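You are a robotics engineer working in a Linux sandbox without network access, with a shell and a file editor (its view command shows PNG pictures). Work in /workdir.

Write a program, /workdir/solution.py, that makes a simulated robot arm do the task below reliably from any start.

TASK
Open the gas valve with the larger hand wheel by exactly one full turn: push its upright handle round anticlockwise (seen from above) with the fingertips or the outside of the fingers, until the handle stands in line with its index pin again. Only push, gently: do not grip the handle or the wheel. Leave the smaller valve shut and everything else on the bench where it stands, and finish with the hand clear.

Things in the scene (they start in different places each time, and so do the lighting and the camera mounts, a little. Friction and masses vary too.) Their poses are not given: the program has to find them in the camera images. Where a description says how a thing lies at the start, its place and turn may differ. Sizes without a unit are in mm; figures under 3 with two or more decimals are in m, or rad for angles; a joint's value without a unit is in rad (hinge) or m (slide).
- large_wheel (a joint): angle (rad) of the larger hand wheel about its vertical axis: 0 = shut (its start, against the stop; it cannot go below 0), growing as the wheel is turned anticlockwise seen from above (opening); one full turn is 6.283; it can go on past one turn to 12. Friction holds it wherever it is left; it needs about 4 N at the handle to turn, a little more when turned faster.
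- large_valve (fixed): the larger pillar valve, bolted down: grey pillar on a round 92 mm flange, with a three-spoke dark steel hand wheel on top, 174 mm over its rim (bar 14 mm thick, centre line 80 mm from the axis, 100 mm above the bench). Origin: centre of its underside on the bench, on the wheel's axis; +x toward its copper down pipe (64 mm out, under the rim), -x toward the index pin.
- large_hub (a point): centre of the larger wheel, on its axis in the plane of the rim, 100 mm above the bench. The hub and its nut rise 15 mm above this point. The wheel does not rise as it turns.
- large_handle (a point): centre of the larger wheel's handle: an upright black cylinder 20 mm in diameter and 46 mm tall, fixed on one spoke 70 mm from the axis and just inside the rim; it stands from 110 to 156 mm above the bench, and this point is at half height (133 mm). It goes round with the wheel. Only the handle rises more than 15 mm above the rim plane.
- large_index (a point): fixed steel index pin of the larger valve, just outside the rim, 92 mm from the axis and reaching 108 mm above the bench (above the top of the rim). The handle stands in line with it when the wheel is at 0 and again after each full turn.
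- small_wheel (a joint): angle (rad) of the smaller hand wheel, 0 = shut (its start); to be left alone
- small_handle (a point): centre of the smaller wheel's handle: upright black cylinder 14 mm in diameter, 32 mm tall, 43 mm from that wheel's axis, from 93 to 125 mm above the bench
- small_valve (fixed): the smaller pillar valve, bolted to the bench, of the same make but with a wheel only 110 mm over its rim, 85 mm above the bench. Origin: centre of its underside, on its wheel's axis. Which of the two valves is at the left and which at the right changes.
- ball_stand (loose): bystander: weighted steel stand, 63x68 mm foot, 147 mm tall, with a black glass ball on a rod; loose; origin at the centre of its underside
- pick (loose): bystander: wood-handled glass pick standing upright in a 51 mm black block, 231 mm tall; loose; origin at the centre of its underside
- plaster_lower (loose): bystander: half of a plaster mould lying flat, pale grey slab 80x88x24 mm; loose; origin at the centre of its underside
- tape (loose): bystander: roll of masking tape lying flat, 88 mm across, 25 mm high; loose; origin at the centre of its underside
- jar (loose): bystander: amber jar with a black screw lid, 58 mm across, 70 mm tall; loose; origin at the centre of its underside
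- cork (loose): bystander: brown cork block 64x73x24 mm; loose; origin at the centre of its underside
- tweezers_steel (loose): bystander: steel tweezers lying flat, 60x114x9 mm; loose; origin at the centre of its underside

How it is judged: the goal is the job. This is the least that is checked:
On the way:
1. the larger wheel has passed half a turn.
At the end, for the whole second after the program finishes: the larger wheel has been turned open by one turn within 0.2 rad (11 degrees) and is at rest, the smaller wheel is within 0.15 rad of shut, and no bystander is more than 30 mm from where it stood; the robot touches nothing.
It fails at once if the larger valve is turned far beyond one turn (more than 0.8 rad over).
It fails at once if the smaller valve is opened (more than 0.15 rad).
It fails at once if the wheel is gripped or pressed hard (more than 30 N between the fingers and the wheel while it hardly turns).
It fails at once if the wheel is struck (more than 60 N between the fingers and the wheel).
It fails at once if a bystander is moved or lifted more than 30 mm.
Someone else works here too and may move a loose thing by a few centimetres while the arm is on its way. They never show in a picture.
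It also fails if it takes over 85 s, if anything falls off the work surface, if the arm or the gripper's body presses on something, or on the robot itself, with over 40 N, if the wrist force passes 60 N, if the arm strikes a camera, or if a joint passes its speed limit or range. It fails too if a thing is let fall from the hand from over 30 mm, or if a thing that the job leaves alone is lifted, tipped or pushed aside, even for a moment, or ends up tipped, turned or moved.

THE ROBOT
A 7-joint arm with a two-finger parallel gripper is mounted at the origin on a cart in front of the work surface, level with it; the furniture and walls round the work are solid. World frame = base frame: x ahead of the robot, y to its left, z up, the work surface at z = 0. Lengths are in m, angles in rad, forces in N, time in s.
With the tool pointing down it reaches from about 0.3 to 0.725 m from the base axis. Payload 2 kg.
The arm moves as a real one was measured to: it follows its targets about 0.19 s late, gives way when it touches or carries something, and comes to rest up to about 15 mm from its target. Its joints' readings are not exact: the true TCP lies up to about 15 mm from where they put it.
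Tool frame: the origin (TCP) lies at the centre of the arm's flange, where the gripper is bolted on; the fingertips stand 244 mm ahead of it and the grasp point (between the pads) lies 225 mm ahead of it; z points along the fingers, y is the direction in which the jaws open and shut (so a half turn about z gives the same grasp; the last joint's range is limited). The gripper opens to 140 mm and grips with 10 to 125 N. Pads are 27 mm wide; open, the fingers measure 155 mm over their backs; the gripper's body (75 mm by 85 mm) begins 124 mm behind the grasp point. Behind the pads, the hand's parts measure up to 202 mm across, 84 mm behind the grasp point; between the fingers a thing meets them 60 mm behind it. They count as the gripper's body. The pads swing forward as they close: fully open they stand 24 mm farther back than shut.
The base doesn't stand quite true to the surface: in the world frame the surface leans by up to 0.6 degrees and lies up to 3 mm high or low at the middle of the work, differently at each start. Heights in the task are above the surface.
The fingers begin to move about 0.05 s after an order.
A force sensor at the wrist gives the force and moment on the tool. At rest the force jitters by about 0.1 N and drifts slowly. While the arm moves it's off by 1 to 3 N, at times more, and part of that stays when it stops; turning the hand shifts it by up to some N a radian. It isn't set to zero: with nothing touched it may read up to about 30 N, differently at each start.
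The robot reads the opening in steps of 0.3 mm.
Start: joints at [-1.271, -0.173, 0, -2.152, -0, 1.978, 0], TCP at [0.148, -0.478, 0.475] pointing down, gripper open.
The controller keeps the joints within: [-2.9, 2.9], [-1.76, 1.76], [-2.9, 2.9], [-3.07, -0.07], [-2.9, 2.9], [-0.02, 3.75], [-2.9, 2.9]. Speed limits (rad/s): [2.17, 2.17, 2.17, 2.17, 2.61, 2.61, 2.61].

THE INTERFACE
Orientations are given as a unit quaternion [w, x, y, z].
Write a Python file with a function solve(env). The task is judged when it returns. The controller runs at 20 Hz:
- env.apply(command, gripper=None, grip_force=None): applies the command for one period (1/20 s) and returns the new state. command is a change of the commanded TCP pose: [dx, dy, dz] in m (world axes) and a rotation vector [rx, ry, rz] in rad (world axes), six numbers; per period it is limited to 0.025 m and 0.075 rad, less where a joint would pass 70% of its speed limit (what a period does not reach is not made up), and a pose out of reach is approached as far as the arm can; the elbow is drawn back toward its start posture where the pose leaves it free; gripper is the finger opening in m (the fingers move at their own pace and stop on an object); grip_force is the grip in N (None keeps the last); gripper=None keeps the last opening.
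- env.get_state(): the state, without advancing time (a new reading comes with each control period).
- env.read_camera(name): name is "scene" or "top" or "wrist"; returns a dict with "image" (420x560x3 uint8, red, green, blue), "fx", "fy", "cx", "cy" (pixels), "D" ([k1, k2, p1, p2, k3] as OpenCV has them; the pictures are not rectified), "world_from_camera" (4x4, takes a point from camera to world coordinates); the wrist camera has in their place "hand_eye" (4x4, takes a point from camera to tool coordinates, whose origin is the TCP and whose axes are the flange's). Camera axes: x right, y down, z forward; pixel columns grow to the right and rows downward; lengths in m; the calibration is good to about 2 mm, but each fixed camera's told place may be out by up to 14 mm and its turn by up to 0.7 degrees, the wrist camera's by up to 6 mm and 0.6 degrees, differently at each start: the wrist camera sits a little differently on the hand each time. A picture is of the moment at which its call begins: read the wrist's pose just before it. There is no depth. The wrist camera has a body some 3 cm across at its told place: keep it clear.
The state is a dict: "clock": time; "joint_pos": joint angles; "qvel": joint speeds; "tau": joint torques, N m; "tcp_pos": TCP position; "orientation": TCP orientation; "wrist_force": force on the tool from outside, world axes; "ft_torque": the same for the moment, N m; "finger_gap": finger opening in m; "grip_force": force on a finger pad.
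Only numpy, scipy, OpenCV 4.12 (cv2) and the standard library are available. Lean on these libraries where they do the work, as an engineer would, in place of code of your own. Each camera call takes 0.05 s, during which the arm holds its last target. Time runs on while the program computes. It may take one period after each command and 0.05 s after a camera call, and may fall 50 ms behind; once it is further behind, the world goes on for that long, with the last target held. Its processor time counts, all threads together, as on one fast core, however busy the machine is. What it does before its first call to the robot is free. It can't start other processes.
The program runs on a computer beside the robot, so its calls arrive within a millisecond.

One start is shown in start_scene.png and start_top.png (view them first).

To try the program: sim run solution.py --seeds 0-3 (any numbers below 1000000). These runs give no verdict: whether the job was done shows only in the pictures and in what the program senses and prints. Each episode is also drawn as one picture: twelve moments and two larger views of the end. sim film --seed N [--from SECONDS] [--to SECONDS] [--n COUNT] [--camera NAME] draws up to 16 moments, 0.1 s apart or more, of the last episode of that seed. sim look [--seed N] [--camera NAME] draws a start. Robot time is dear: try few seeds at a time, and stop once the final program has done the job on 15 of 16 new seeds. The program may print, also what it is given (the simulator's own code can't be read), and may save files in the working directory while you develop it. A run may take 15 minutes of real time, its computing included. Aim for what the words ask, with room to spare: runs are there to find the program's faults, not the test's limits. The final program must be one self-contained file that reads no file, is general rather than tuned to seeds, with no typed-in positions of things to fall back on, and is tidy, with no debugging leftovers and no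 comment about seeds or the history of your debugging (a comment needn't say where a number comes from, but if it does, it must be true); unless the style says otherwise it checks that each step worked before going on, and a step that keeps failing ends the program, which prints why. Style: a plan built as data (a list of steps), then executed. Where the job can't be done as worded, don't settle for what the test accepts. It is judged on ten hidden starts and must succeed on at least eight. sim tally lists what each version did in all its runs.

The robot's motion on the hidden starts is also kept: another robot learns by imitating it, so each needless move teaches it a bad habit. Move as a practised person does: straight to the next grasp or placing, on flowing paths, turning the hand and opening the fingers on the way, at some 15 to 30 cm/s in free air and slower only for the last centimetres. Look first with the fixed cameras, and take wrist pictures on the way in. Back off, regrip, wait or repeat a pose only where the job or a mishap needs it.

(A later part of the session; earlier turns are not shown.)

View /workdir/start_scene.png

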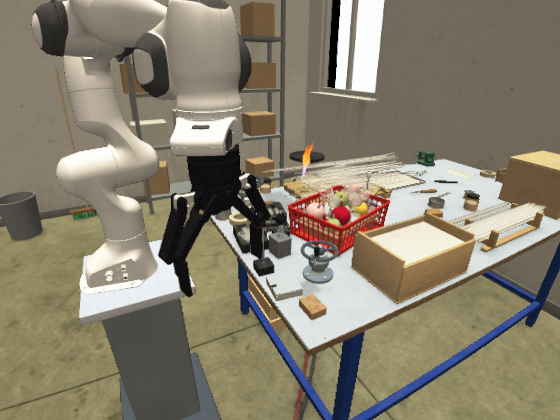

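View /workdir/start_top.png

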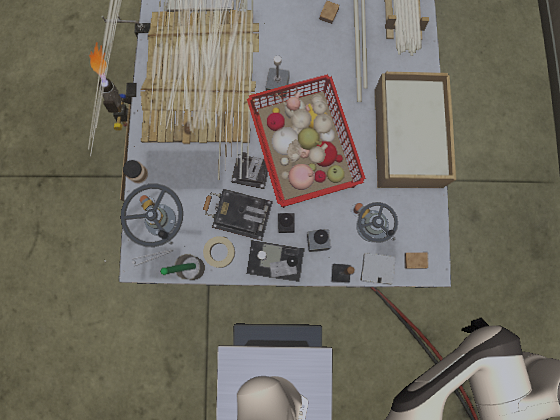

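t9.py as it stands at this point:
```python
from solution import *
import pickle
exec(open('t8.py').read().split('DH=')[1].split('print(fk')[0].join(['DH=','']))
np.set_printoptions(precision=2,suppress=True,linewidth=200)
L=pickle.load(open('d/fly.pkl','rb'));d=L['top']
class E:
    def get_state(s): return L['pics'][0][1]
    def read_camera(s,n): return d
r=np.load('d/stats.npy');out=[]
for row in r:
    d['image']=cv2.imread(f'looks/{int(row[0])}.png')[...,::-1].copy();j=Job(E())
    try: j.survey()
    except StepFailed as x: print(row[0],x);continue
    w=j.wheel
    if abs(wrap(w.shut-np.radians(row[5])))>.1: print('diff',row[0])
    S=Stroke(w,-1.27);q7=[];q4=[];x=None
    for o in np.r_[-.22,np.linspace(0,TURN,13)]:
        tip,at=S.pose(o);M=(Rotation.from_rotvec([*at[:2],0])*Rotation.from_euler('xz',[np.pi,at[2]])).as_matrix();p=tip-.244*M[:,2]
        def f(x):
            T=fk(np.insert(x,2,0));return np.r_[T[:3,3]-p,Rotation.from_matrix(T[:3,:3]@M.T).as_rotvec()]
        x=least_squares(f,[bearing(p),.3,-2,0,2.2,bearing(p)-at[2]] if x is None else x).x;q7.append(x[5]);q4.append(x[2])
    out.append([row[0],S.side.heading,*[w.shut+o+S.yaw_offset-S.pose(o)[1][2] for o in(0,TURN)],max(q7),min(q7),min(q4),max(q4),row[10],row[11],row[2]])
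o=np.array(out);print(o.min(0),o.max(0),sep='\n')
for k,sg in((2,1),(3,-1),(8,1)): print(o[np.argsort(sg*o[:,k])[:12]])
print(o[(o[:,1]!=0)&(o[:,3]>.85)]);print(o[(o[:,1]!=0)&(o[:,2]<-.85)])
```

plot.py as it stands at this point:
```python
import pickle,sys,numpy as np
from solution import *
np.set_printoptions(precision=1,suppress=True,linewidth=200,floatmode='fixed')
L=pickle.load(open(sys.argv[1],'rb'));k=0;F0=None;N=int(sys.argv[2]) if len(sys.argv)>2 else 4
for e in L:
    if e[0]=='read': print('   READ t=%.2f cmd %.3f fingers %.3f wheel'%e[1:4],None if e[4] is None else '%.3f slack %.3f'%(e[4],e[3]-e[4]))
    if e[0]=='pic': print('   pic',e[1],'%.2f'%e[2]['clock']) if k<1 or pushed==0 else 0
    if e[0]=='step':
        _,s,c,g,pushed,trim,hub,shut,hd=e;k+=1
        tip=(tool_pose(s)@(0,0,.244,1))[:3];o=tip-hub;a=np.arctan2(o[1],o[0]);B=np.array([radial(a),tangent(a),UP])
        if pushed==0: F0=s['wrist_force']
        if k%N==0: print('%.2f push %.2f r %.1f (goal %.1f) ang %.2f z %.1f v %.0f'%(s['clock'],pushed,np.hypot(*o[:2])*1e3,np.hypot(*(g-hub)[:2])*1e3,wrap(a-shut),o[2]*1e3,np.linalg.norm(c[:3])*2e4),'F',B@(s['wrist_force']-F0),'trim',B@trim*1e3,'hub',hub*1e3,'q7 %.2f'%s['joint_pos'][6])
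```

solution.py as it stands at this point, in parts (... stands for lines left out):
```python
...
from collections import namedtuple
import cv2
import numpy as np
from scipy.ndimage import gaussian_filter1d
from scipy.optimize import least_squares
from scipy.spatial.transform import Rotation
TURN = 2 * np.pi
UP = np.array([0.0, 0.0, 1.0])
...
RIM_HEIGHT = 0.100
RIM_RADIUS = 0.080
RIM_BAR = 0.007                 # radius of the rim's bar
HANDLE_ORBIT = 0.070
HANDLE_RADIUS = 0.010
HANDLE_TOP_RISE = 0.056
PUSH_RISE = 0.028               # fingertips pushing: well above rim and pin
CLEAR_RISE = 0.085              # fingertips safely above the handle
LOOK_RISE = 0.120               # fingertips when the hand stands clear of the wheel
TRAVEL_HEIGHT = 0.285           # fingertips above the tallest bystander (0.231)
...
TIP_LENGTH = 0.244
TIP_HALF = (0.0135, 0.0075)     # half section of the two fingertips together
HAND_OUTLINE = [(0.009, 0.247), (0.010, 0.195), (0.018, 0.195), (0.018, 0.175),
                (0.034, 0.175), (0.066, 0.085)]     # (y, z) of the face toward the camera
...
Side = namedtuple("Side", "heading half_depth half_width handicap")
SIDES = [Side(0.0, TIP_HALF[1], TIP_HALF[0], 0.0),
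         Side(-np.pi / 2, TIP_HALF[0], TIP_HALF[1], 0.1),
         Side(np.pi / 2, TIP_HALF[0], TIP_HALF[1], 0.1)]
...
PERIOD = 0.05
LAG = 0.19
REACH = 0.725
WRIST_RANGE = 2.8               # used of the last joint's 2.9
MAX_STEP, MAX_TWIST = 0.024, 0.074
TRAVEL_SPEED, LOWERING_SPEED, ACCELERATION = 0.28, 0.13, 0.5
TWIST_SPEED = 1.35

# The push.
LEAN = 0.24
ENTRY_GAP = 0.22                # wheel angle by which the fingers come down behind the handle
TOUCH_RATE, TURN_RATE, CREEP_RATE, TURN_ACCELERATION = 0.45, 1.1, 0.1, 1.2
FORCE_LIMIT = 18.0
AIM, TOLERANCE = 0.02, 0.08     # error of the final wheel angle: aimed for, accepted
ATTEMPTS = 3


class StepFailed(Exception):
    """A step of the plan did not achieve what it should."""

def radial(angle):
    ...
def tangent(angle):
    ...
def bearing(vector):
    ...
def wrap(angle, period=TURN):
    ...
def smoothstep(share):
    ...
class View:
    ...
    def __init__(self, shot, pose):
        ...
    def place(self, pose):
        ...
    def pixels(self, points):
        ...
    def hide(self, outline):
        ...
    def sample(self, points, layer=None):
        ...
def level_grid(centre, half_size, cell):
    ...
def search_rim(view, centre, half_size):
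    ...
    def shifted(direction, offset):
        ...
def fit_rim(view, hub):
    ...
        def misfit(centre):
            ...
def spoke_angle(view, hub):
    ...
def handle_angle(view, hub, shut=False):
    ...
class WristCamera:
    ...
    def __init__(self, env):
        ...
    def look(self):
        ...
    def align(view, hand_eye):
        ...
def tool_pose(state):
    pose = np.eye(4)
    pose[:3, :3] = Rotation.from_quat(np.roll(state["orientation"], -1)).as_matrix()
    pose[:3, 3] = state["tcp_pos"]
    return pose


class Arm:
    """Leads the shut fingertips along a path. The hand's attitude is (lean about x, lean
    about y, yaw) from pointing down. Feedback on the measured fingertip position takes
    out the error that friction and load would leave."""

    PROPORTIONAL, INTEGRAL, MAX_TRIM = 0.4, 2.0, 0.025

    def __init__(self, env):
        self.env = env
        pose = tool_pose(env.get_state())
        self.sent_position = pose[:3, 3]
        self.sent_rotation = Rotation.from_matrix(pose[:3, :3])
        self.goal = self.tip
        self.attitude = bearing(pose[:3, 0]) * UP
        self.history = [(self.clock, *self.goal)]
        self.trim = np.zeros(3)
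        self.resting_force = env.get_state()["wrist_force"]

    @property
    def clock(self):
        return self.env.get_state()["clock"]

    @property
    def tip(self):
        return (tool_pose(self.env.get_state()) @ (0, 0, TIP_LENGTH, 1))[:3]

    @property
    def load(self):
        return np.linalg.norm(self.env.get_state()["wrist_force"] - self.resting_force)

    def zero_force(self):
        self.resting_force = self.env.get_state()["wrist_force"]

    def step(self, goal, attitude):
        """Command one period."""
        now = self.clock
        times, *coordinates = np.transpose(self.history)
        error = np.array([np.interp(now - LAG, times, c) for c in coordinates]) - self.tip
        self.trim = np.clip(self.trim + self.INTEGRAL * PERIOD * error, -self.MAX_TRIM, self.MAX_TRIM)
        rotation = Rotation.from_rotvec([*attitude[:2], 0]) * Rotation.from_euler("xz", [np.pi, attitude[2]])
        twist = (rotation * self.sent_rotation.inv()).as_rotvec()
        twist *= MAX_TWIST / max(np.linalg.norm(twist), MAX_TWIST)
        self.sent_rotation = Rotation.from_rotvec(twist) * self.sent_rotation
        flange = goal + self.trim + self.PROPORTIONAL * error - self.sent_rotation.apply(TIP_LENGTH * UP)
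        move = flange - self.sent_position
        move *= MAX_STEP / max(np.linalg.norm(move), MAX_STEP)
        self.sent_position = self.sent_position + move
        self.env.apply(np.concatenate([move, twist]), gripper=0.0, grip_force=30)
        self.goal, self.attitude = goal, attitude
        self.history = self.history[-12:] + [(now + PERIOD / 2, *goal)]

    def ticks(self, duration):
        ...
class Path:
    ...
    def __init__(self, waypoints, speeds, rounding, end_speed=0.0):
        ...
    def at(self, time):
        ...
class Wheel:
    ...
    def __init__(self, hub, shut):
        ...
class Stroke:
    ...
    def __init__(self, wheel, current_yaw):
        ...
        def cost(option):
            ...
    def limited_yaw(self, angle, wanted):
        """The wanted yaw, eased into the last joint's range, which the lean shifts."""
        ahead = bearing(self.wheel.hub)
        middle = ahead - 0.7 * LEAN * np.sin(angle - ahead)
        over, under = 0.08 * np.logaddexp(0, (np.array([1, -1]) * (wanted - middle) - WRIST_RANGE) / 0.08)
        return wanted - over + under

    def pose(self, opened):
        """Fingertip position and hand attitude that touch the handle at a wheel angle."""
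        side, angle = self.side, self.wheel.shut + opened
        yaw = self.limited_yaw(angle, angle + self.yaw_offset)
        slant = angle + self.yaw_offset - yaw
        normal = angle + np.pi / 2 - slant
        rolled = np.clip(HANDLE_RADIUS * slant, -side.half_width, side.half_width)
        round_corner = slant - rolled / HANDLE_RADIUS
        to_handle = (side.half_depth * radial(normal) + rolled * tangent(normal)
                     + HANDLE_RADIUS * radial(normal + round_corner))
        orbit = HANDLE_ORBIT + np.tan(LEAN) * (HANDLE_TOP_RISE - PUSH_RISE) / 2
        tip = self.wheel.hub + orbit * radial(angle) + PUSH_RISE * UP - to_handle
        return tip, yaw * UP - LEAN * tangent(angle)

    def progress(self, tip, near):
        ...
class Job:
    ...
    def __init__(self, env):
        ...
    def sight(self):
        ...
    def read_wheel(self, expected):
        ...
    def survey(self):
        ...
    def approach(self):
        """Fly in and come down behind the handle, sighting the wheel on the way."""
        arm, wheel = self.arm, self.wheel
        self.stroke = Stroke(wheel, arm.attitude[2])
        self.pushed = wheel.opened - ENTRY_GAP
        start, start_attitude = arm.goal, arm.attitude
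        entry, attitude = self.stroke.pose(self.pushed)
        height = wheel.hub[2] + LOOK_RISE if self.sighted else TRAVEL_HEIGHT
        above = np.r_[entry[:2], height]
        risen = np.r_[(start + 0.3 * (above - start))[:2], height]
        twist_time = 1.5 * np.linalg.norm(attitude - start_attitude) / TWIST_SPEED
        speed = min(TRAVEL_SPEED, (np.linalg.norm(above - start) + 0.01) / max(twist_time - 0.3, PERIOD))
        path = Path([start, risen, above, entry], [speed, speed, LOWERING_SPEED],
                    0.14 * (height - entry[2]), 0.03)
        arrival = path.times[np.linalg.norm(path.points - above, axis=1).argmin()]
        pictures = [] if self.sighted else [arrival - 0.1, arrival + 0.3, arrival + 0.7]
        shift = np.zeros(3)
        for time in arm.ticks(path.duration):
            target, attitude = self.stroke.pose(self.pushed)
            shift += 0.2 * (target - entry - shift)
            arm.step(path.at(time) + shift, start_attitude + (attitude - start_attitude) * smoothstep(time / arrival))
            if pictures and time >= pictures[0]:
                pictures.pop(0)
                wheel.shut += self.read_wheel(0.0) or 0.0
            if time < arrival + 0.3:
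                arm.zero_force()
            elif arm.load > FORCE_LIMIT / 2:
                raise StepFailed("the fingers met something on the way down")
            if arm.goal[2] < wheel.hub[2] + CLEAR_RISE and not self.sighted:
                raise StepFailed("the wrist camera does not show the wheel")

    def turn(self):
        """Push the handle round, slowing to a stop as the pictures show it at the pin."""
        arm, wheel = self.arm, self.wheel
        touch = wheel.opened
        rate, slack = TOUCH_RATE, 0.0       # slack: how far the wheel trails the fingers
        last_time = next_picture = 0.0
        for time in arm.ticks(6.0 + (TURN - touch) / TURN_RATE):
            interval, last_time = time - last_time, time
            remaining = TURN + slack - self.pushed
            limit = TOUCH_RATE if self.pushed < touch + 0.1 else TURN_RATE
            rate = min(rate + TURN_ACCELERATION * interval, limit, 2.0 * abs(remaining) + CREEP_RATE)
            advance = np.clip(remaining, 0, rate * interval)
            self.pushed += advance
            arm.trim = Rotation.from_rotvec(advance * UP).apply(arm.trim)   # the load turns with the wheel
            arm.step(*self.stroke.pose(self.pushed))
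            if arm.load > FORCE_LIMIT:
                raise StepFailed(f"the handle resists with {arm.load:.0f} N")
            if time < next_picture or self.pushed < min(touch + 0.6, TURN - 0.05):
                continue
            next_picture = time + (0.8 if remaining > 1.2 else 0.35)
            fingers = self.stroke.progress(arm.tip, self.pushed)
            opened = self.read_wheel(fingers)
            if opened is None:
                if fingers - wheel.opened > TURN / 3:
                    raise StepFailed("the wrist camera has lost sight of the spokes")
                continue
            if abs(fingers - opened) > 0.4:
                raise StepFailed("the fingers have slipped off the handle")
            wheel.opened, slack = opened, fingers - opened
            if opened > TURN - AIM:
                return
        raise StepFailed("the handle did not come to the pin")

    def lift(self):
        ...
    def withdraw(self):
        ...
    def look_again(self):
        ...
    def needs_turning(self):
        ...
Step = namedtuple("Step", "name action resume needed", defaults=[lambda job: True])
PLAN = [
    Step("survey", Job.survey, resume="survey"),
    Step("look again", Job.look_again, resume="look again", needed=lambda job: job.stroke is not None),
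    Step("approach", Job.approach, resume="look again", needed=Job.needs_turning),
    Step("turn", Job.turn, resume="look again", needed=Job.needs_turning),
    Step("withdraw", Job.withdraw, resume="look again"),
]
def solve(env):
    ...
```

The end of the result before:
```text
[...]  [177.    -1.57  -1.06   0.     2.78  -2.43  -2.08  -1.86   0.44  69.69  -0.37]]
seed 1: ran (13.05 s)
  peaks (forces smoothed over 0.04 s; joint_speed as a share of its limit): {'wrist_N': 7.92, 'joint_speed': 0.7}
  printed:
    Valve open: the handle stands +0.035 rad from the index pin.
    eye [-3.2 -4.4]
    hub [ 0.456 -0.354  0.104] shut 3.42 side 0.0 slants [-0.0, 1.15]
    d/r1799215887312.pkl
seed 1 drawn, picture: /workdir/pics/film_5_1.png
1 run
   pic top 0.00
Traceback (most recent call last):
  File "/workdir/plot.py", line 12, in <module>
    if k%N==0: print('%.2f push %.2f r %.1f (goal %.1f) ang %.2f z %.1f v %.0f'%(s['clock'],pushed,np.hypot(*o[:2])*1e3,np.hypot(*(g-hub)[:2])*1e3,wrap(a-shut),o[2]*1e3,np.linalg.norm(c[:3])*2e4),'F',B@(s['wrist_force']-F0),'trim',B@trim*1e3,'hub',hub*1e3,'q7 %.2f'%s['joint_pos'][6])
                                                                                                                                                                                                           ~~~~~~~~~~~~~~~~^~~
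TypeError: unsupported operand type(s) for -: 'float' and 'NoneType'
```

```bash
cd /workdir; sed -i "s/if pushed==0: F0=/if F0 is None or (pushed==-.22 and tip[2]>.16): F0=/; s/'hub',hub\*1e3,/'hub',hub*1e3,'w %.2f'%(np.linalg.norm(c[3:])*20),/" plot.py; python3 plot.py $(ls d/r*|tail -1) 3
```

View /workdir/pics/film_5_1.png

```text
   pic top 0.00
0.20 push -0.22 r 335.2 (goal 333.1) ang 0.22 z 131.9 v 70 F [0.0 0.0 0.0] trim [-0.0 -0.0 -0.0] hub [ 443.5 -320.0  100.0] w 0.37 q7 0.00
0.35 push -0.22 r 332.5 (goal 322.2) ang 0.22 z 131.9 v 162 F [0.0 0.0 0.0] trim [-0.1 -0.1  0.2] hub [ 443.5 -320.0  100.0] w 0.74 q7 0.03
0.50 push -0.22 r 320.6 (goal 302.7) ang 0.23 z 135.6 v 216 F [0.0 0.0 0.0] trim [-0.6 -0.8  1.4] hub [ 443.5 -320.0  100.0] w 1.04 q7 0.13
0.65 push -0.22 r 296.9 (goal 281.4) ang 0.21 z 148.6 v 202 F [0.0 0.0 0.0] trim [-1.1 -2.2  3.8] hub [ 443.5 -320.0  100.0] w 1.26 q7 0.30
0.80 push -0.22 r 271.4 (goal 259.1) ang 0.19 z 167.3 v 185 F [0.0 0.0 0.0] trim [-0.3 -3.5  5.4] hub [ 443.5 -320.0  100.0] w 1.41 q7 0.52
0.95 push -0.22 r 249.4 (goal 235.0) ang 0.17 z 181.8 v 202 F [0.0 0.0 0.0] trim [ 1.3 -4.0  5.5] hub [ 443.5 -320.0  100.0] w 1.47 q7 0.77
1.10 push -0.22 r 227.9 (goal 210.4) ang 0.14 z 186.4 v 213 F [0.0 0.0 0.0] trim [ 2.4 -4.0  4.7] hub [ 443.5 -320.0  100.0] w 1.46 q7 1.03
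1.25 push -0.22 r 205.3 (goal 185.9) ang 0.10 z 185.8 v 212 F [0.0 0.0 0.0] trim [ 2.7 -3.7  4.2] hub [ 443.5 -320.0  100.0] w 1.37 q7 1.30
1.40 push -0.22 r 181.8 (goal 161.8) ang 0.05 z 185.5 v 205 F [0.0 0.0 0.0] trim [ 2.6 -2.7  4.0] hub [ 443.5 -320.0  100.0] w 1.21 q7 1.57
1.55 push -0.22 r 158.2 (goal 138.2) ang -0.00 z 185.9 v 198 F [0.0 0.0 0.0] trim [ 2.2 -1.4  3.8] hub [ 443.5 -320.0  100.0] w 0.97 q7 1.83
1.70 push -0.22 r 134.9 (goal 115.3) ang -0.07 z 185.7 v 190 F [0.0 0.0 0.0] trim [ 1.6 -0.2  3.5] hub [ 443.5 -320.0  100.0] w 0.65 q7 2.06
1.85 push -0.22 r 112.4 (goal 94.0) ang -0.16 z 184.9 v 180 F [0.0 0.0 0.0] trim [0.9 0.6 3.4] hub [ 443.5 -320.0  100.0] w 0.25 q7 2.25
   READ t=1.90 cmd -0.220 fingers 0.000 wheel -0.000 slack 0.000
2.05 push -0.22 r 105.4 (goal 90.8) ang -0.66 z 176.4 v 151 F [0.0 0.0 0.0] trim [-0.2  0.7  3.3] hub [ 454.4 -356.5  104.5] w 0.00 q7 2.40
2.20 push -0.22 r 96.9 (goal 82.2) ang -0.71 z 166.3 v 173 F [0.0 0.0 0.0] trim [-1.6  1.0  2.1] hub [ 454.4 -356.5  104.5] w 0.00 q7 2.45
   READ t=2.30 cmd -0.220 fingers 0.000 wheel 0.000 slack -0.000
2.40 push -0.22 r 86.1 (goal 79.1) ang -0.59 z 139.5 v 132 F [0.0 0.0 0.0] trim [-3.7  3.0  0.1] hub [ 455.0 -356.4  104.7] w 0.00 q7 2.47
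2.55 push -0.22 r 79.2 (goal 77.3) ang -0.49 z 118.1 v 128 F [0.0 0.0 0.0] trim [-4.6  3.8 -1.0] hub [ 455.0 -356.4  104.7] w 0.00 q7 2.48
   READ t=2.70 cmd -0.220 fingers 0.000 wheel 0.009 slack -0.009
2.75 push -0.22 r 73.7 (goal 76.5) ang -0.47 z 92.0 v 259 F [0.0 0.0 0.0] trim [-4.2  3.5 -1.6] hub [ 455.3 -355.5  104.0] w 0.17 q7 2.49
2.90 push -0.22 r 72.9 (goal 76.0) ang -0.48 z 74.5 v 143 F [0.0 0.0 0.0] trim [-3.3  3.4 -2.1] hub [ 455.3 -355.5  104.0] w 0.00 q7 2.50
3.05 push -0.22 r 74.1 (goal 75.8) ang -0.47 z 54.3 v 94 F [-1.1  0.6 -0.8] trim [-2.4  3.7 -3.1] hub [ 455.3 -355.5  104.0] w 0.00 q7 2.51
3.20 push -0.20 r 76.1 (goal 75.6) ang -0.46 z 35.0 v 11 F [-2.0 -0.6 -1.7] trim [-2.1  3.8 -3.7] hub [ 455.3 -355.5  104.0] w 0.44 q7 2.51
3.35 push -0.13 r 76.6 (goal 75.5) ang -0.44 z 24.7 v 15 F [-0.0  0.4 -1.1] trim [-2.5  3.7 -3.5] hub [ 455.3 -355.5  104.0] w 0.44 q7 2.51
3.50 push -0.06 r 74.6 (goal 75.5) ang -0.40 z 23.9 v 19 F [-0.9 -0.8 -0.7] trim [-2.8  3.9 -2.4] hub [ 455.3 -355.5  104.0] w 0.45 q7 2.48
3.65 push 0.01 r 73.2 (goal 75.5) ang -0.33 z 24.3 v 17 F [-1.3 -0.4 -1.3] trim [-2.4  4.5 -1.2] hub [ 455.3 -355.5  104.0] w 0.45 q7 2.42
3.80 push 0.07 r 73.4 (goal 75.5) ang -0.30 z 24.5 v 29 F [-1.2 -3.6 -0.2] trim [-1.9  5.1 -0.1] hub [ 455.3 -355.5  104.0] w 0.45 q7 2.36
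3.95 push 0.14 r 73.5 (goal 75.5) ang -0.27 z 24.7 v 32 F [ 0.2 -3.8 -1.8] trim [-1.5  6.8  0.9] hub [ 455.3 -355.5  104.0] w 0.51 q7 2.29
4.10 push 0.24 r 73.0 (goal 75.5) ang -0.18 z 24.8 v 26 F [-1.1 -4.5 -1.1] trim [-1.0  8.9  1.9] hub [ 455.3 -355.5  104.0] w 0.69 q7 2.22
4.25 push 0.36 r 72.2 (goal 75.5) ang -0.07 z 25.0 v 26 F [-1.8 -3.3 -0.9] trim [-0.3 10.6  2.8] hub [ 455.3 -355.5  104.0] w 0.87 q7 2.13
4.40 push 0.51 r 71.2 (goal 75.5) ang 0.07 z 25.1 v 29 F [-2.5 -4.7  1.1] trim [ 0.7 11.8  3.7] hub [ 455.3 -355.5  104.0] w 1.05 q7 2.02
   READ t=4.55 cmd 0.618 fingers 0.402 wheel 0.480 slack -0.078
4.60 push 0.73 r 71.7 (goal 77.3) ang 0.30 z 25.0 v 77 F [-4.7 -2.3  0.8] trim [ 2.3 12.7  4.6] hub [ 455.9 -353.4  104.2] w 1.48 q7 1.84
4.75 push 0.89 r 71.4 (goal 75.5) ang 0.44 z 25.2 v 37 F [-4.3 -3.6  0.7] trim [ 3.6 13.6  5.4] hub [ 455.9 -353.4  104.2] w 1.10 q7 1.70
4.90 push 1.06 r 70.9 (goal 75.5) ang 0.62 z 25.4 v 32 F [-3.8 -3.3 -1.0] trim [ 5.1 14.2  6.2] hub [ 455.9 -353.4  104.2] w 1.10 q7 1.53
5.05 push 1.22 r 72.6 (goal 75.5) ang 0.78 z 26.3 v 36 F [-2.2 -3.5 -1.5] trim [ 6.4 14.7  6.9] hub [ 455.9 -353.4  104.2] w 1.10 q7 1.36
5.20 push 1.39 r 75.9 (goal 75.5) ang 0.93 z 28.4 v 43 F [-2.2 -2.2 -1.5] trim [ 6.7 15.4  7.3] hub [ 455.9 -353.4  104.2] w 1.10 q7 1.19
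5.35 push 1.55 r 78.1 (goal 75.5) ang 1.08 z 30.1 v 47 F [-0.6 -1.5 -1.1] trim [ 6.1 16.6  6.9] hub [ 455.9 -353.4  104.2] w 1.10 q7 1.02
   READ t=5.40 cmd 1.552 fingers 1.314 wheel 1.300 slack 0.014
5.55 push 1.77 r 80.2 (goal 75.5) ang 1.27 z 30.3 v 32 F [ 0.8 -0.3 -0.8] trim [ 4.7 18.3  6.3] hub [ 456.2 -351.5  104.2] w 1.44 q7 0.81
5.70 push 1.94 r 80.1 (goal 75.5) ang 1.46 z 30.1 v 43 F [ 2.3 -2.1 -2.1] trim [ 3.8 20.1  5.6] hub [ 456.2 -351.5  104.2] w 1.10 q7 0.62
5.85 push 2.10 r 80.1 (goal 75.5) ang 1.64 z 30.0 v 39 F [ 3.6 -1.3 -2.0] trim [ 2.9 21.5  5.0] hub [ 456.2 -351.5  104.2] w 1.10 q7 0.43
6.00 push 2.27 r 80.1 (goal 75.5) ang 1.83 z 29.8 v 35 F [ 5.7 -3.2 -1.5] trim [ 2.1 22.4  4.4] hub [ 456.2 -351.5  104.2] w 1.10 q7 0.24
6.15 push 2.43 r 80.2 (goal 75.5) ang 2.02 z 29.7 v 31 F [ 6.1 -0.5 -3.0] trim [ 1.2 22.8  3.8] hub [ 456.2 -351.5  104.2] w 1.10 q7 0.05
   READ t=6.25 cmd 2.487 fingers 2.315 wheel 2.278 slack 0.037
6.35 push 2.65 r 81.3 (goal 75.5) ang 2.25 z 29.7 v 18 F [ 5.5 -2.2 -4.6] trim [ 0.1 22.5  3.4] hub [ 455.6 -350.6  104.0] w 1.48 q7 -0.20
6.50 push 2.82 r 81.7 (goal 75.5) ang 2.43 z 29.3 v 34 F [ 2.5 -2.1  0.5] trim [-1.3 22.2  2.9] hub [ 455.6 -350.6  104.0] w 1.10 q7 -0.39
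6.65 push 2.98 r 81.8 (goal 75.5) ang 2.57 z 29.2 v 32 F [ 4.3 -2.6  0.0] trim [-3.6 21.7  2.6] hub [ 455.6 -350.6  104.0] w 1.10 q7 -0.61
6.80 push 3.15 r 81.9 (goal 75.5) ang 2.72 z 29.0 v 34 F [ 5.0 -1.5 -2.7] trim [-6.0 21.7  2.2] hub [ 455.6 -350.6  104.0] w 1.10 q7 -0.80
6.95 push 3.31 r 81.9 (goal 75.5) ang 2.88 z 28.8 v 32 F [ 5.4 -2.1 -0.4] trim [-8.0 22.2  2.0] hub [ 455.6 -350.6  104.0] w 1.10 q7 -0.99
   READ t=7.10 cmd 3.422 fingers 3.226 wheel 3.203 slack 0.024
7.15 push 3.53 r 83.0 (goal 76.8) ang 3.11 z 28.7 v 100 F [ 8.7 -0.5 -1.2] trim [-9.6 22.8  1.7] hub [ 454.3 -351.1  103.9] w 1.48 q7 -1.23
7.30 push 3.70 r 82.4 (goal 75.5) ang -3.01 z 28.4 v 34 F [ 9.5 -5.3 -1.4] trim [-11.5  23.1   1.6] hub [ 454.3 -351.1  103.9] w 1.10 q7 -1.38
7.45 push 3.86 r 80.5 (goal 75.5) ang -2.82 z 28.3 v 22 F [10.6 -4.6  1.7] trim [-12.7  23.6   1.5] hub [ 454.3 -351.1  103.9] w 1.10 q7 -1.56
7.60 push 4.03 r 78.8 (goal 75.5) ang -2.62 z 28.2 v 16 F [ 9.3 -4.4 -0.4] trim [-12.6  22.6   1.4] hub [ 454.3 -351.1  103.9] w 1.10 q7 -1.73
7.75 push 4.19 r 78.6 (goal 75.5) ang -2.44 z 28.1 v 17 F [ 6.2 -5.5  0.5] trim [-13.1  21.3   1.4] hub [ 454.3 -351.1  103.9] w 1.10 q7 -1.89
   READ t=7.90 cmd 4.302 fingers 4.187 wheel 4.189 slack -0.002
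7.95 push 4.41 r 80.3 (goal 77.4) ang -2.22 z 27.8 v 84 F [ 8.3 -6.3 -0.8] trim [-14.1  19.9   1.4] hub [ 453.5 -352.8  104.1] w 1.48 q7 -2.10
8.10 push 4.58 r 79.7 (goal 75.5) ang -2.07 z 27.9 v 19 F [ 7.8 -4.5 -0.7] trim [-15.5  18.3   1.3] hub [ 453.5 -352.8  104.1] w 1.09 q7 -2.23
8.25 push 4.74 r 78.0 (goal 75.4) ang -1.91 z 28.5 v 9 F [ 7.6 -4.4 -1.0] trim [-16.7  17.2   1.3] hub [ 453.5 -352.8  104.1] w 1.02 q7 -2.39
8.40 push 4.91 r 76.6 (goal 75.3) ang -1.77 z 28.7 v 7 F [ 6.9 -6.7  0.9] trim [-17.7  16.1   1.1] hub [ 453.5 -352.8  104.1] w 0.78 q7 -2.53
8.55 push 5.07 r 75.6 (goal 74.8) ang -1.63 z 28.7 v 10 F [ 7.6 -5.8  0.9] trim [-18.4  15.3   0.9] hub [ 453.5 -352.8  104.1] w 0.45 q7 -2.65
8.70 push 5.24 r 73.9 (goal 73.9) ang -1.48 z 28.5 v 9 F [ 6.0 -6.4  0.4] trim [-18.8  15.0   0.7] hub [ 453.5 -352.8  104.1] w 0.33 q7 -2.72
   READ t=8.75 cmd 5.237 fingers 5.037 wheel 5.061 slack -0.024
8.90 push 5.46 r 71.1 (goal 72.5) ang -1.29 z 27.9 v 8 F [ 5.1 -6.0  0.2] trim [-18.5  15.1   0.6] hub [ 453.9 -354.0  104.0] w 0.31 q7 -2.75
9.05 push 5.62 r 67.3 (goal 71.4) ang -1.13 z 27.3 v 4 F [ 2.8 -8.0  0.6] trim [-17.5  15.9   0.7] hub [ 453.9 -354.0  104.0] w 0.30 q7 -2.77
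   READ t=9.10 cmd 5.622 fingers 5.401 wheel 5.419 slack -0.018
9.25 push 5.84 r 65.4 (goal 69.7) ang -0.91 z 27.2 v 7 F [ 0.6 -8.4 -0.0] trim [-15.8  16.5   1.0] hub [ 454.4 -354.1  103.9] w 0.28 q7 -2.78
9.40 push 5.97 r 64.1 (goal 68.4) ang -0.77 z 27.2 v 8 F [ 0.1 -7.9 -1.7] trim [-13.9  17.5   1.2] hub [ 454.4 -354.1  103.9] w 0.20 q7 -2.78
   READ t=9.45 cmd 5.969 fingers 5.773 wheel 5.786 slack -0.013
9.60 push 6.09 r 62.7 (goal 67.1) ang -0.61 z 27.2 v 10 F [-0.1 -8.3 -0.9] trim [-11.6  19.2   1.5] hub [ 454.9 -353.9  104.0] w 0.13 q7 -2.79
9.75 push 6.15 r 61.5 (goal 66.4) ang -0.49 z 27.2 v 5 F [-1.1 -7.6 -0.8] trim [-9.0 20.5  1.7] hub [ 454.9 -353.9  104.0] w 0.09 q7 -2.79
   READ t=9.80 cmd 6.154 fingers 6.059 wheel 6.056 slack 0.003
9.95 push 6.22 r 60.8 (goal 65.6) ang -0.38 z 27.3 v 8 F [-1.5 -6.9 -2.4] trim [-6.3 21.0  1.9] hub [ 455.5 -353.7  103.9] w 0.07 q7 -2.79
10.10 push 6.25 r 60.1 (goal 65.2) ang -0.33 z 27.2 v 8 F [-2.7 -6.8 -1.4] trim [-4.2 20.9  2.2] hub [ 455.5 -353.7  103.9] w 0.05 q7 -2.79
   READ t=10.15 cmd 6.250 fingers 6.232 wheel 6.222 slack 0.010
10.30 push 6.28 r 59.7 (goal 64.8) ang -0.27 z 27.4 v 9 F [-3.2 -6.2 -0.4] trim [-2.1 20.6  2.4] hub [ 455.7 -353.4  103.6] w 0.03 q7 -2.79
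10.45 push 6.29 r 59.3 (goal 64.6) ang -0.24 z 27.3 v 12 F [-2.8 -6.7  0.9] trim [-0.1 19.9  2.6] hub [ 455.7 -353.4  103.6] w 0.00 q7 -2.79
   READ t=10.50 cmd 6.293 fingers 6.320 wheel 6.309 slack 0.010
10.65 push 6.29 r 59.2 (goal 65.4) ang -0.22 z 27.4 v 117 F [-3.0 -4.3  1.2] trim [1.3 6.3 1.1] hub [ 455.8 -353.1  103.4] w 0.00 q7 -2.79
10.80 push 6.29 r 60.7 (goal 68.1) ang -0.27 z 27.7 v 90 F [-1.0 -2.7 -0.3] trim [1.6 1.6 0.6] hub [ 455.8 -353.1  103.4] w 0.00 q7 -2.79
10.95 push 6.29 r 65.8 (goal 68.9) ang -0.38 z 31.9 v 165 F [-0.7 -3.5 -0.1] trim [1.8 0.0 1.0] hub [ 455.8 -353.1  103.4] w 0.00 q7 -2.79
11.10 push 6.29 r 65.1 (goal 68.9) ang -0.39 z 46.6 v 218 F [-0.6 -2.3 -0.5] trim [ 2.8 -0.7  2.5] hub [ 455.8 -353.1  103.4] w 0.00 q7 -2.79
11.25 push 6.29 r 70.0 (goal 68.9) ang -0.37 z 73.3 v 149 F [-1.6 -3.1  0.3] trim [ 3.4 -1.7  5.0] hub [ 455.8 -353.1  103.4] w 0.00 q7 -2.80
11.40 push 6.29 r 71.9 (goal 68.9) ang -0.36 z 104.6 v 39 F [-1.5 -2.0 -0.7] trim [ 2.8 -3.0  6.9] hub [ 455.8 -353.1  103.4] w 0.00 q7 -2.81
11.55 push 6.29 r 70.0 (goal 68.9) ang -0.38 z 123.8 v 28 F [-0.7 -2.1  2.3] trim [ 2.0 -4.3  6.3] hub [ 455.8 -353.1  103.4] w 0.00 q7 -2.81
11.70 push 6.29 r 68.5 (goal 68.9) ang -0.40 z 125.6 v 11 F [-0.6 -2.3 -0.5] trim [ 2.0 -5.1  4.5] hub [ 455.8 -353.1  103.4] w 0.00 q7 -2.81
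   READ t=11.75 cmd 6.293 fingers 6.309 wheel 6.318 slack -0.009
```

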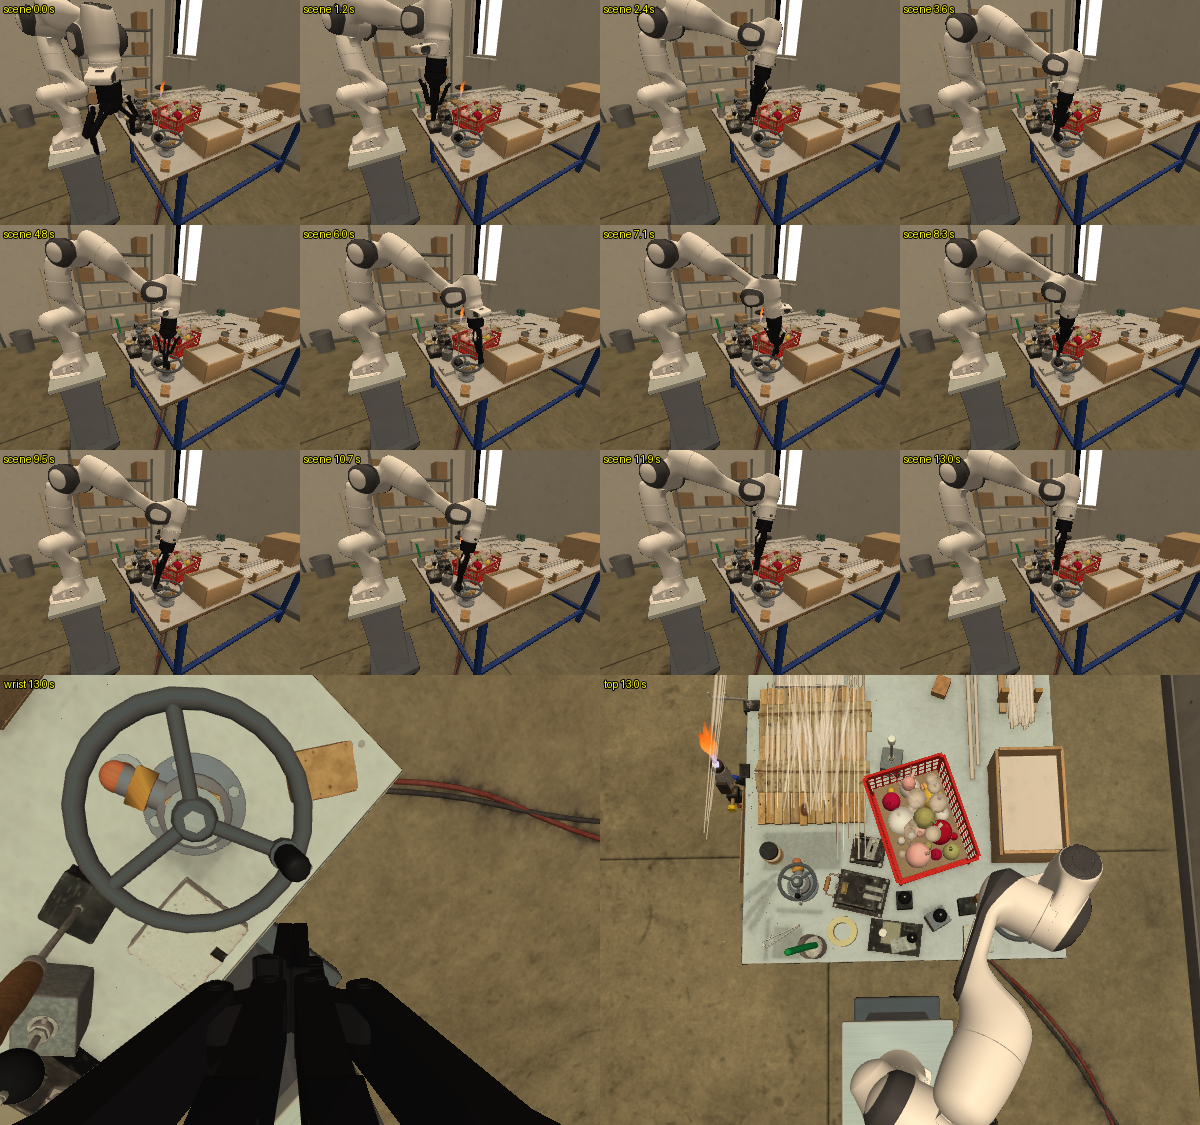

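```bash
cd /workdir; cat > edit2.py <<'E'
exec(open('edit.py').read().split("between('\"\"\"Open")[0])
rep('''        ahead = bearing(self.wheel.hub)
''','''        ahead = bearing(self.wheel.hub - 2 * HANDLE_RADIUS * tangent(angle))
''')
rep('''        rolled = np.clip(HANDLE_RADIUS * slant, -side.half_width, side.half_width)
        round_corner = slant - rolled / HANDLE_RADIUS
''','''        # The more slant, the nearer the handle is kept to the side's leading edge.
        rolled = side.half_width * np.clip(slant / 0.8, -1, 1)
''')
rep('radial(normal + round_corner))','tangent(angle - np.clip(slant, -0.6, 0.6)))')
rep('0.4, 2.0, 0.025','0.6, 2.0, 0.030')
rep('''    def zero_force(self):
        self.resting_force = self.env.get_state()["wrist_force"]

''','')
rep('''        self.env.apply(np.concatenate([move, twist]), gripper=0.0, grip_force=30)
''','''        state = self.env.apply(np.concatenate([move, twist]), gripper=0.0, grip_force=30)
        self.resting_force = 0.97 * self.resting_force + 0.03 * state["wrist_force"]
''')
rep('''    def load(self):
''','''    def load(self):
        """The wrist force less its recent mean, since the sensor's zero drifts as the hand turns."""
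''')
rep('''            if time < arrival + 0.3:
                arm.zero_force()
            elif arm.load > FORCE_LIMIT / 2:
''','''            if time > arrival + 0.3 and arm.load > FORCE_LIMIT:
''')
rep('FORCE_LIMIT = 18.0','FORCE_LIMIT = 14.0')
rep('remaining = TURN + slack - self.pushed','remaining = TURN - AIM / 2 + slack - self.pushed')
rep('AIM, TOLERANCE = 0.02,','AIM, TOLERANCE = 0.03,')
open('solution.py','w').write(s)
E
python3 edit2.py
cat > summ.py <<'E'
import pickle,sys,glob,numpy as np
from solution import *
n=int(sys.argv[1]);ims=[]
for f in sorted(glob.glob('d/r*'))[-n:]:
    L=pickle.load(open(f,'rb'));dr=[];z=[];tr=[];ld=[];q=[];R=None;G=[];dt=[]
    for e in L:
        if e[0]!='step':continue
        _,s,c,g,pushed,trim,hub,shut,hd=e;tip=(tool_pose(s)@(0,0,.244,1))[:3];F=s['wrist_force'];R=F if R is None else .97*R+.03*F
        ld.append(np.linalg.norm(F-R));q.append(s['joint_pos'][6]);G.append(g);dt.append(s['clock'])
        if pushed>0 and g[2]-hub[2]<.03: dr.append(np.hypot(*(tip-hub)[:2])-np.hypot(*(G[-3]-hub)[:2]));z.append(tip[2]-hub[2]);tr.append(np.abs(trim).max())
    rd=[e for e in L if e[0]=='read'];sl=[e[3]-e[4] for e in rd if e[4] is not None and e[2]>0]
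    print(f,'dr %.0f..%.0f z %.0f..%.0f trim %.0f load %.1f q7 %.2f..%.2f'%(min(dr)*1e3,max(dr)*1e3,min(z)*1e3,max(z)*1e3,max(tr)*1e3,max(ld),min(q),max(q)),'slack %.2f..%.2f'%(min(sl),max(sl)),''.join('.' if e[4] is not None else 'X' for e in rd),'maxdt %.2f'%np.diff(dt).max())
    P=[e for e in L if e[0]=='pic' and e[1]=='wrist'];ims.append(np.hstack([P[k][3]['image'][...,::-1] for k in (0,2,len(P)//2,-2,-1)]))
cv2.imwrite('m.png',cv2.resize(np.vstack(ims),None,fx=.7,fy=.7,interpolation=cv2.INTER_AREA))
E
python3 t9.py | head -2; cat solution.py wrap.py > dev.py; for s in 10 158 132 140 145; do sim run dev.py --seeds $s; done; python3 summ.py 5; sim tally
```

View /workdir/m.png

```text
[10.   -1.57 -1.17  0.    2.47 -2.83 -2.63 -2.45  0.12 50.71 -0.44]
[199.     1.57  -0.     1.18   2.87  -2.28  -1.6   -1.34   0.57 266.05   0.39]
seed 10: ran (22.85 s)
  peaks (forces smoothed over 0.04 s; joint_speed as a share of its limit): {'wrist_N': 17.88, 'joint_speed': 0.63}
  printed:
    Step 'turn' failed: the fingers have slipped off the handle.
    Step 'turn' failed: the handle resists with 16 N.
    Step 'turn' failed: the handle resists with 16 N.
    Giving up after 3 attempts at 'turn'.
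    eye [-3.2 -4. ]
    hub [0.507 0.304 0.102] shut 2.75 side 0.0 slants [-1.16, 0.0]
    d/r1799216009637.pkl
seed 10 drawn, picture: /workdir/pics/film_6_10.png
1 run
seed 158: ran (12.85 s)
  peaks (forces smoothed over 0.04 s; joint_speed as a share of its limit): {'wrist_N': 8.55, 'joint_speed': 0.68}
  printed:
    Valve open: the handle stands +0.009 rad from the index pin.
    eye [-3.2  3.6]
    hub [ 0.397 -0.298  0.105] shut 3.55 side -1.6 slants [-1.02, 0.0]
    d/r1799216044179.pkl
seed 158 drawn, picture: /workdir/pics/film_7_158.png
1 run
seed 132: ran (12.75 s)
  peaks (forces smoothed over 0.04 s; joint_speed as a share of its limit): {'wrist_N': 8.74, 'joint_speed': 0.71}
  printed:
    Valve open: the handle stands +0.035 rad from the index pin.
    eye [-0.8  2. ]
    hub [ 0.467 -0.253  0.107] shut 3.96 side -1.6 slants [-0.77, 0.02]
    d/r1799216076960.pkl
seed 132 drawn, picture: /workdir/pics/film_8_132.png
1 run
seed 140: ran (23.2 s)
  peaks (forces smoothed over 0.04 s; joint_speed as a share of its limit): {'wrist_N': 23.2, 'joint_speed': 0.68}
  printed:
    Step 'approach' failed: the fingers met something on the way down.
    Step 'approach' failed: the fingers met something on the way down.
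    Step 'turn' failed: the handle resists with 19 N.
    Step 'turn' failed: the handle resists with 17 N.
    Step 'turn' failed: the handle resists with 17 N.
    Giving up after 3 attempts at 'turn'.
    eye [-0.4 -1.6]
    hub [0.603 0.297 0.102] shut 2.73 side 0.0 slants [-1.1, 0.0]
    d/r1799216118092.pkl
seed 140 drawn, picture: /workdir/pics/film_9_140.png
1 run
seed 145: ran (20.15 s)
  peaks (forces smoothed over 0.04 s; joint_speed as a share of its limit): {'wrist_N': 8.34, 'joint_speed': 0.58}
  printed:
    Step 'turn' failed: the wrist camera has lost sight of the spokes.
    Valve open: the handle stands -0.009 rad from the index pin.
    eye [-5.6  0.8]
    hub [0.605 0.331 0.104] shut 2.71 side 0.0 slants [-1.15, 0.0]
    d/r1799216152532.pkl
seed 145 drawn, picture: /workdir/pics/film_10_145.png
1 run
d/r1799216009637.pkl dr -9..26 z 25..39 trim 30 load 17.4 q7 -0.29..2.87 slack 0.01..1.00 .......... maxdt 0.10
d/r1799216044179.pkl dr -3..4 z 25..30 trim 24 load 9.1 q7 -2.41..2.76 slack -0.06..0.11 ...XX......... maxdt 0.10
d/r1799216076960.pkl dr -1..3 z 25..32 trim 22 load 8.3 q7 -2.70..2.77 slack -0.05..0.03 ...X..X.X.... maxdt 0.10
version 1, probe.py: 2 runs, on seeds 1-2; peak wrist force 0 N, highest fall 0 mm, largest shift of a thing to be left alone 0 mm
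version 2, probe.py: 1 runs, on seeds 1; peak wrist force 1 N, highest fall 0 mm, largest shift of a thing to be left alone 0 mm
version 3, dev.py: 1 runs, on seeds 1; peak wrist force 7 N, highest fall 0 mm, largest shift of a thing to be left alone 0 mm
version 4, dev.py: 1 runs, on seeds 1; peak wrist force 8 N, highest fall 0 mm, largest shift of a thing to be left alone 0 mm
version 5, dev.py: 5 runs, on seeds 10,132,140,145,158; peak wrist force 23 N, highest fall 0 mm, largest shift of a thing to be left alone 0 mm
The program as it stands hasn't run.
Traceback (most recent call last):
  File "/workdir/summ.py", line 12, in <module>
    print(f,'dr %.0f..%.0f z %.0f..%.0f trim %.0f load %.1f q7 %.2f..%.2f'%(min(dr)*1e3,max(dr)*1e3,min(z)*1e3,max(z)*1e3,max(tr)*1e3,max(ld),min(q),max(q)),'slack %.2f..%.2f'%(min(sl),max(sl)),''.join('.' if e[4] is not None else 'X' for e in rd),'maxdt %.2f'%np.diff(dt).max())
                                                                            ~~~^^^^
ValueError: min() iterable argument is empty
```

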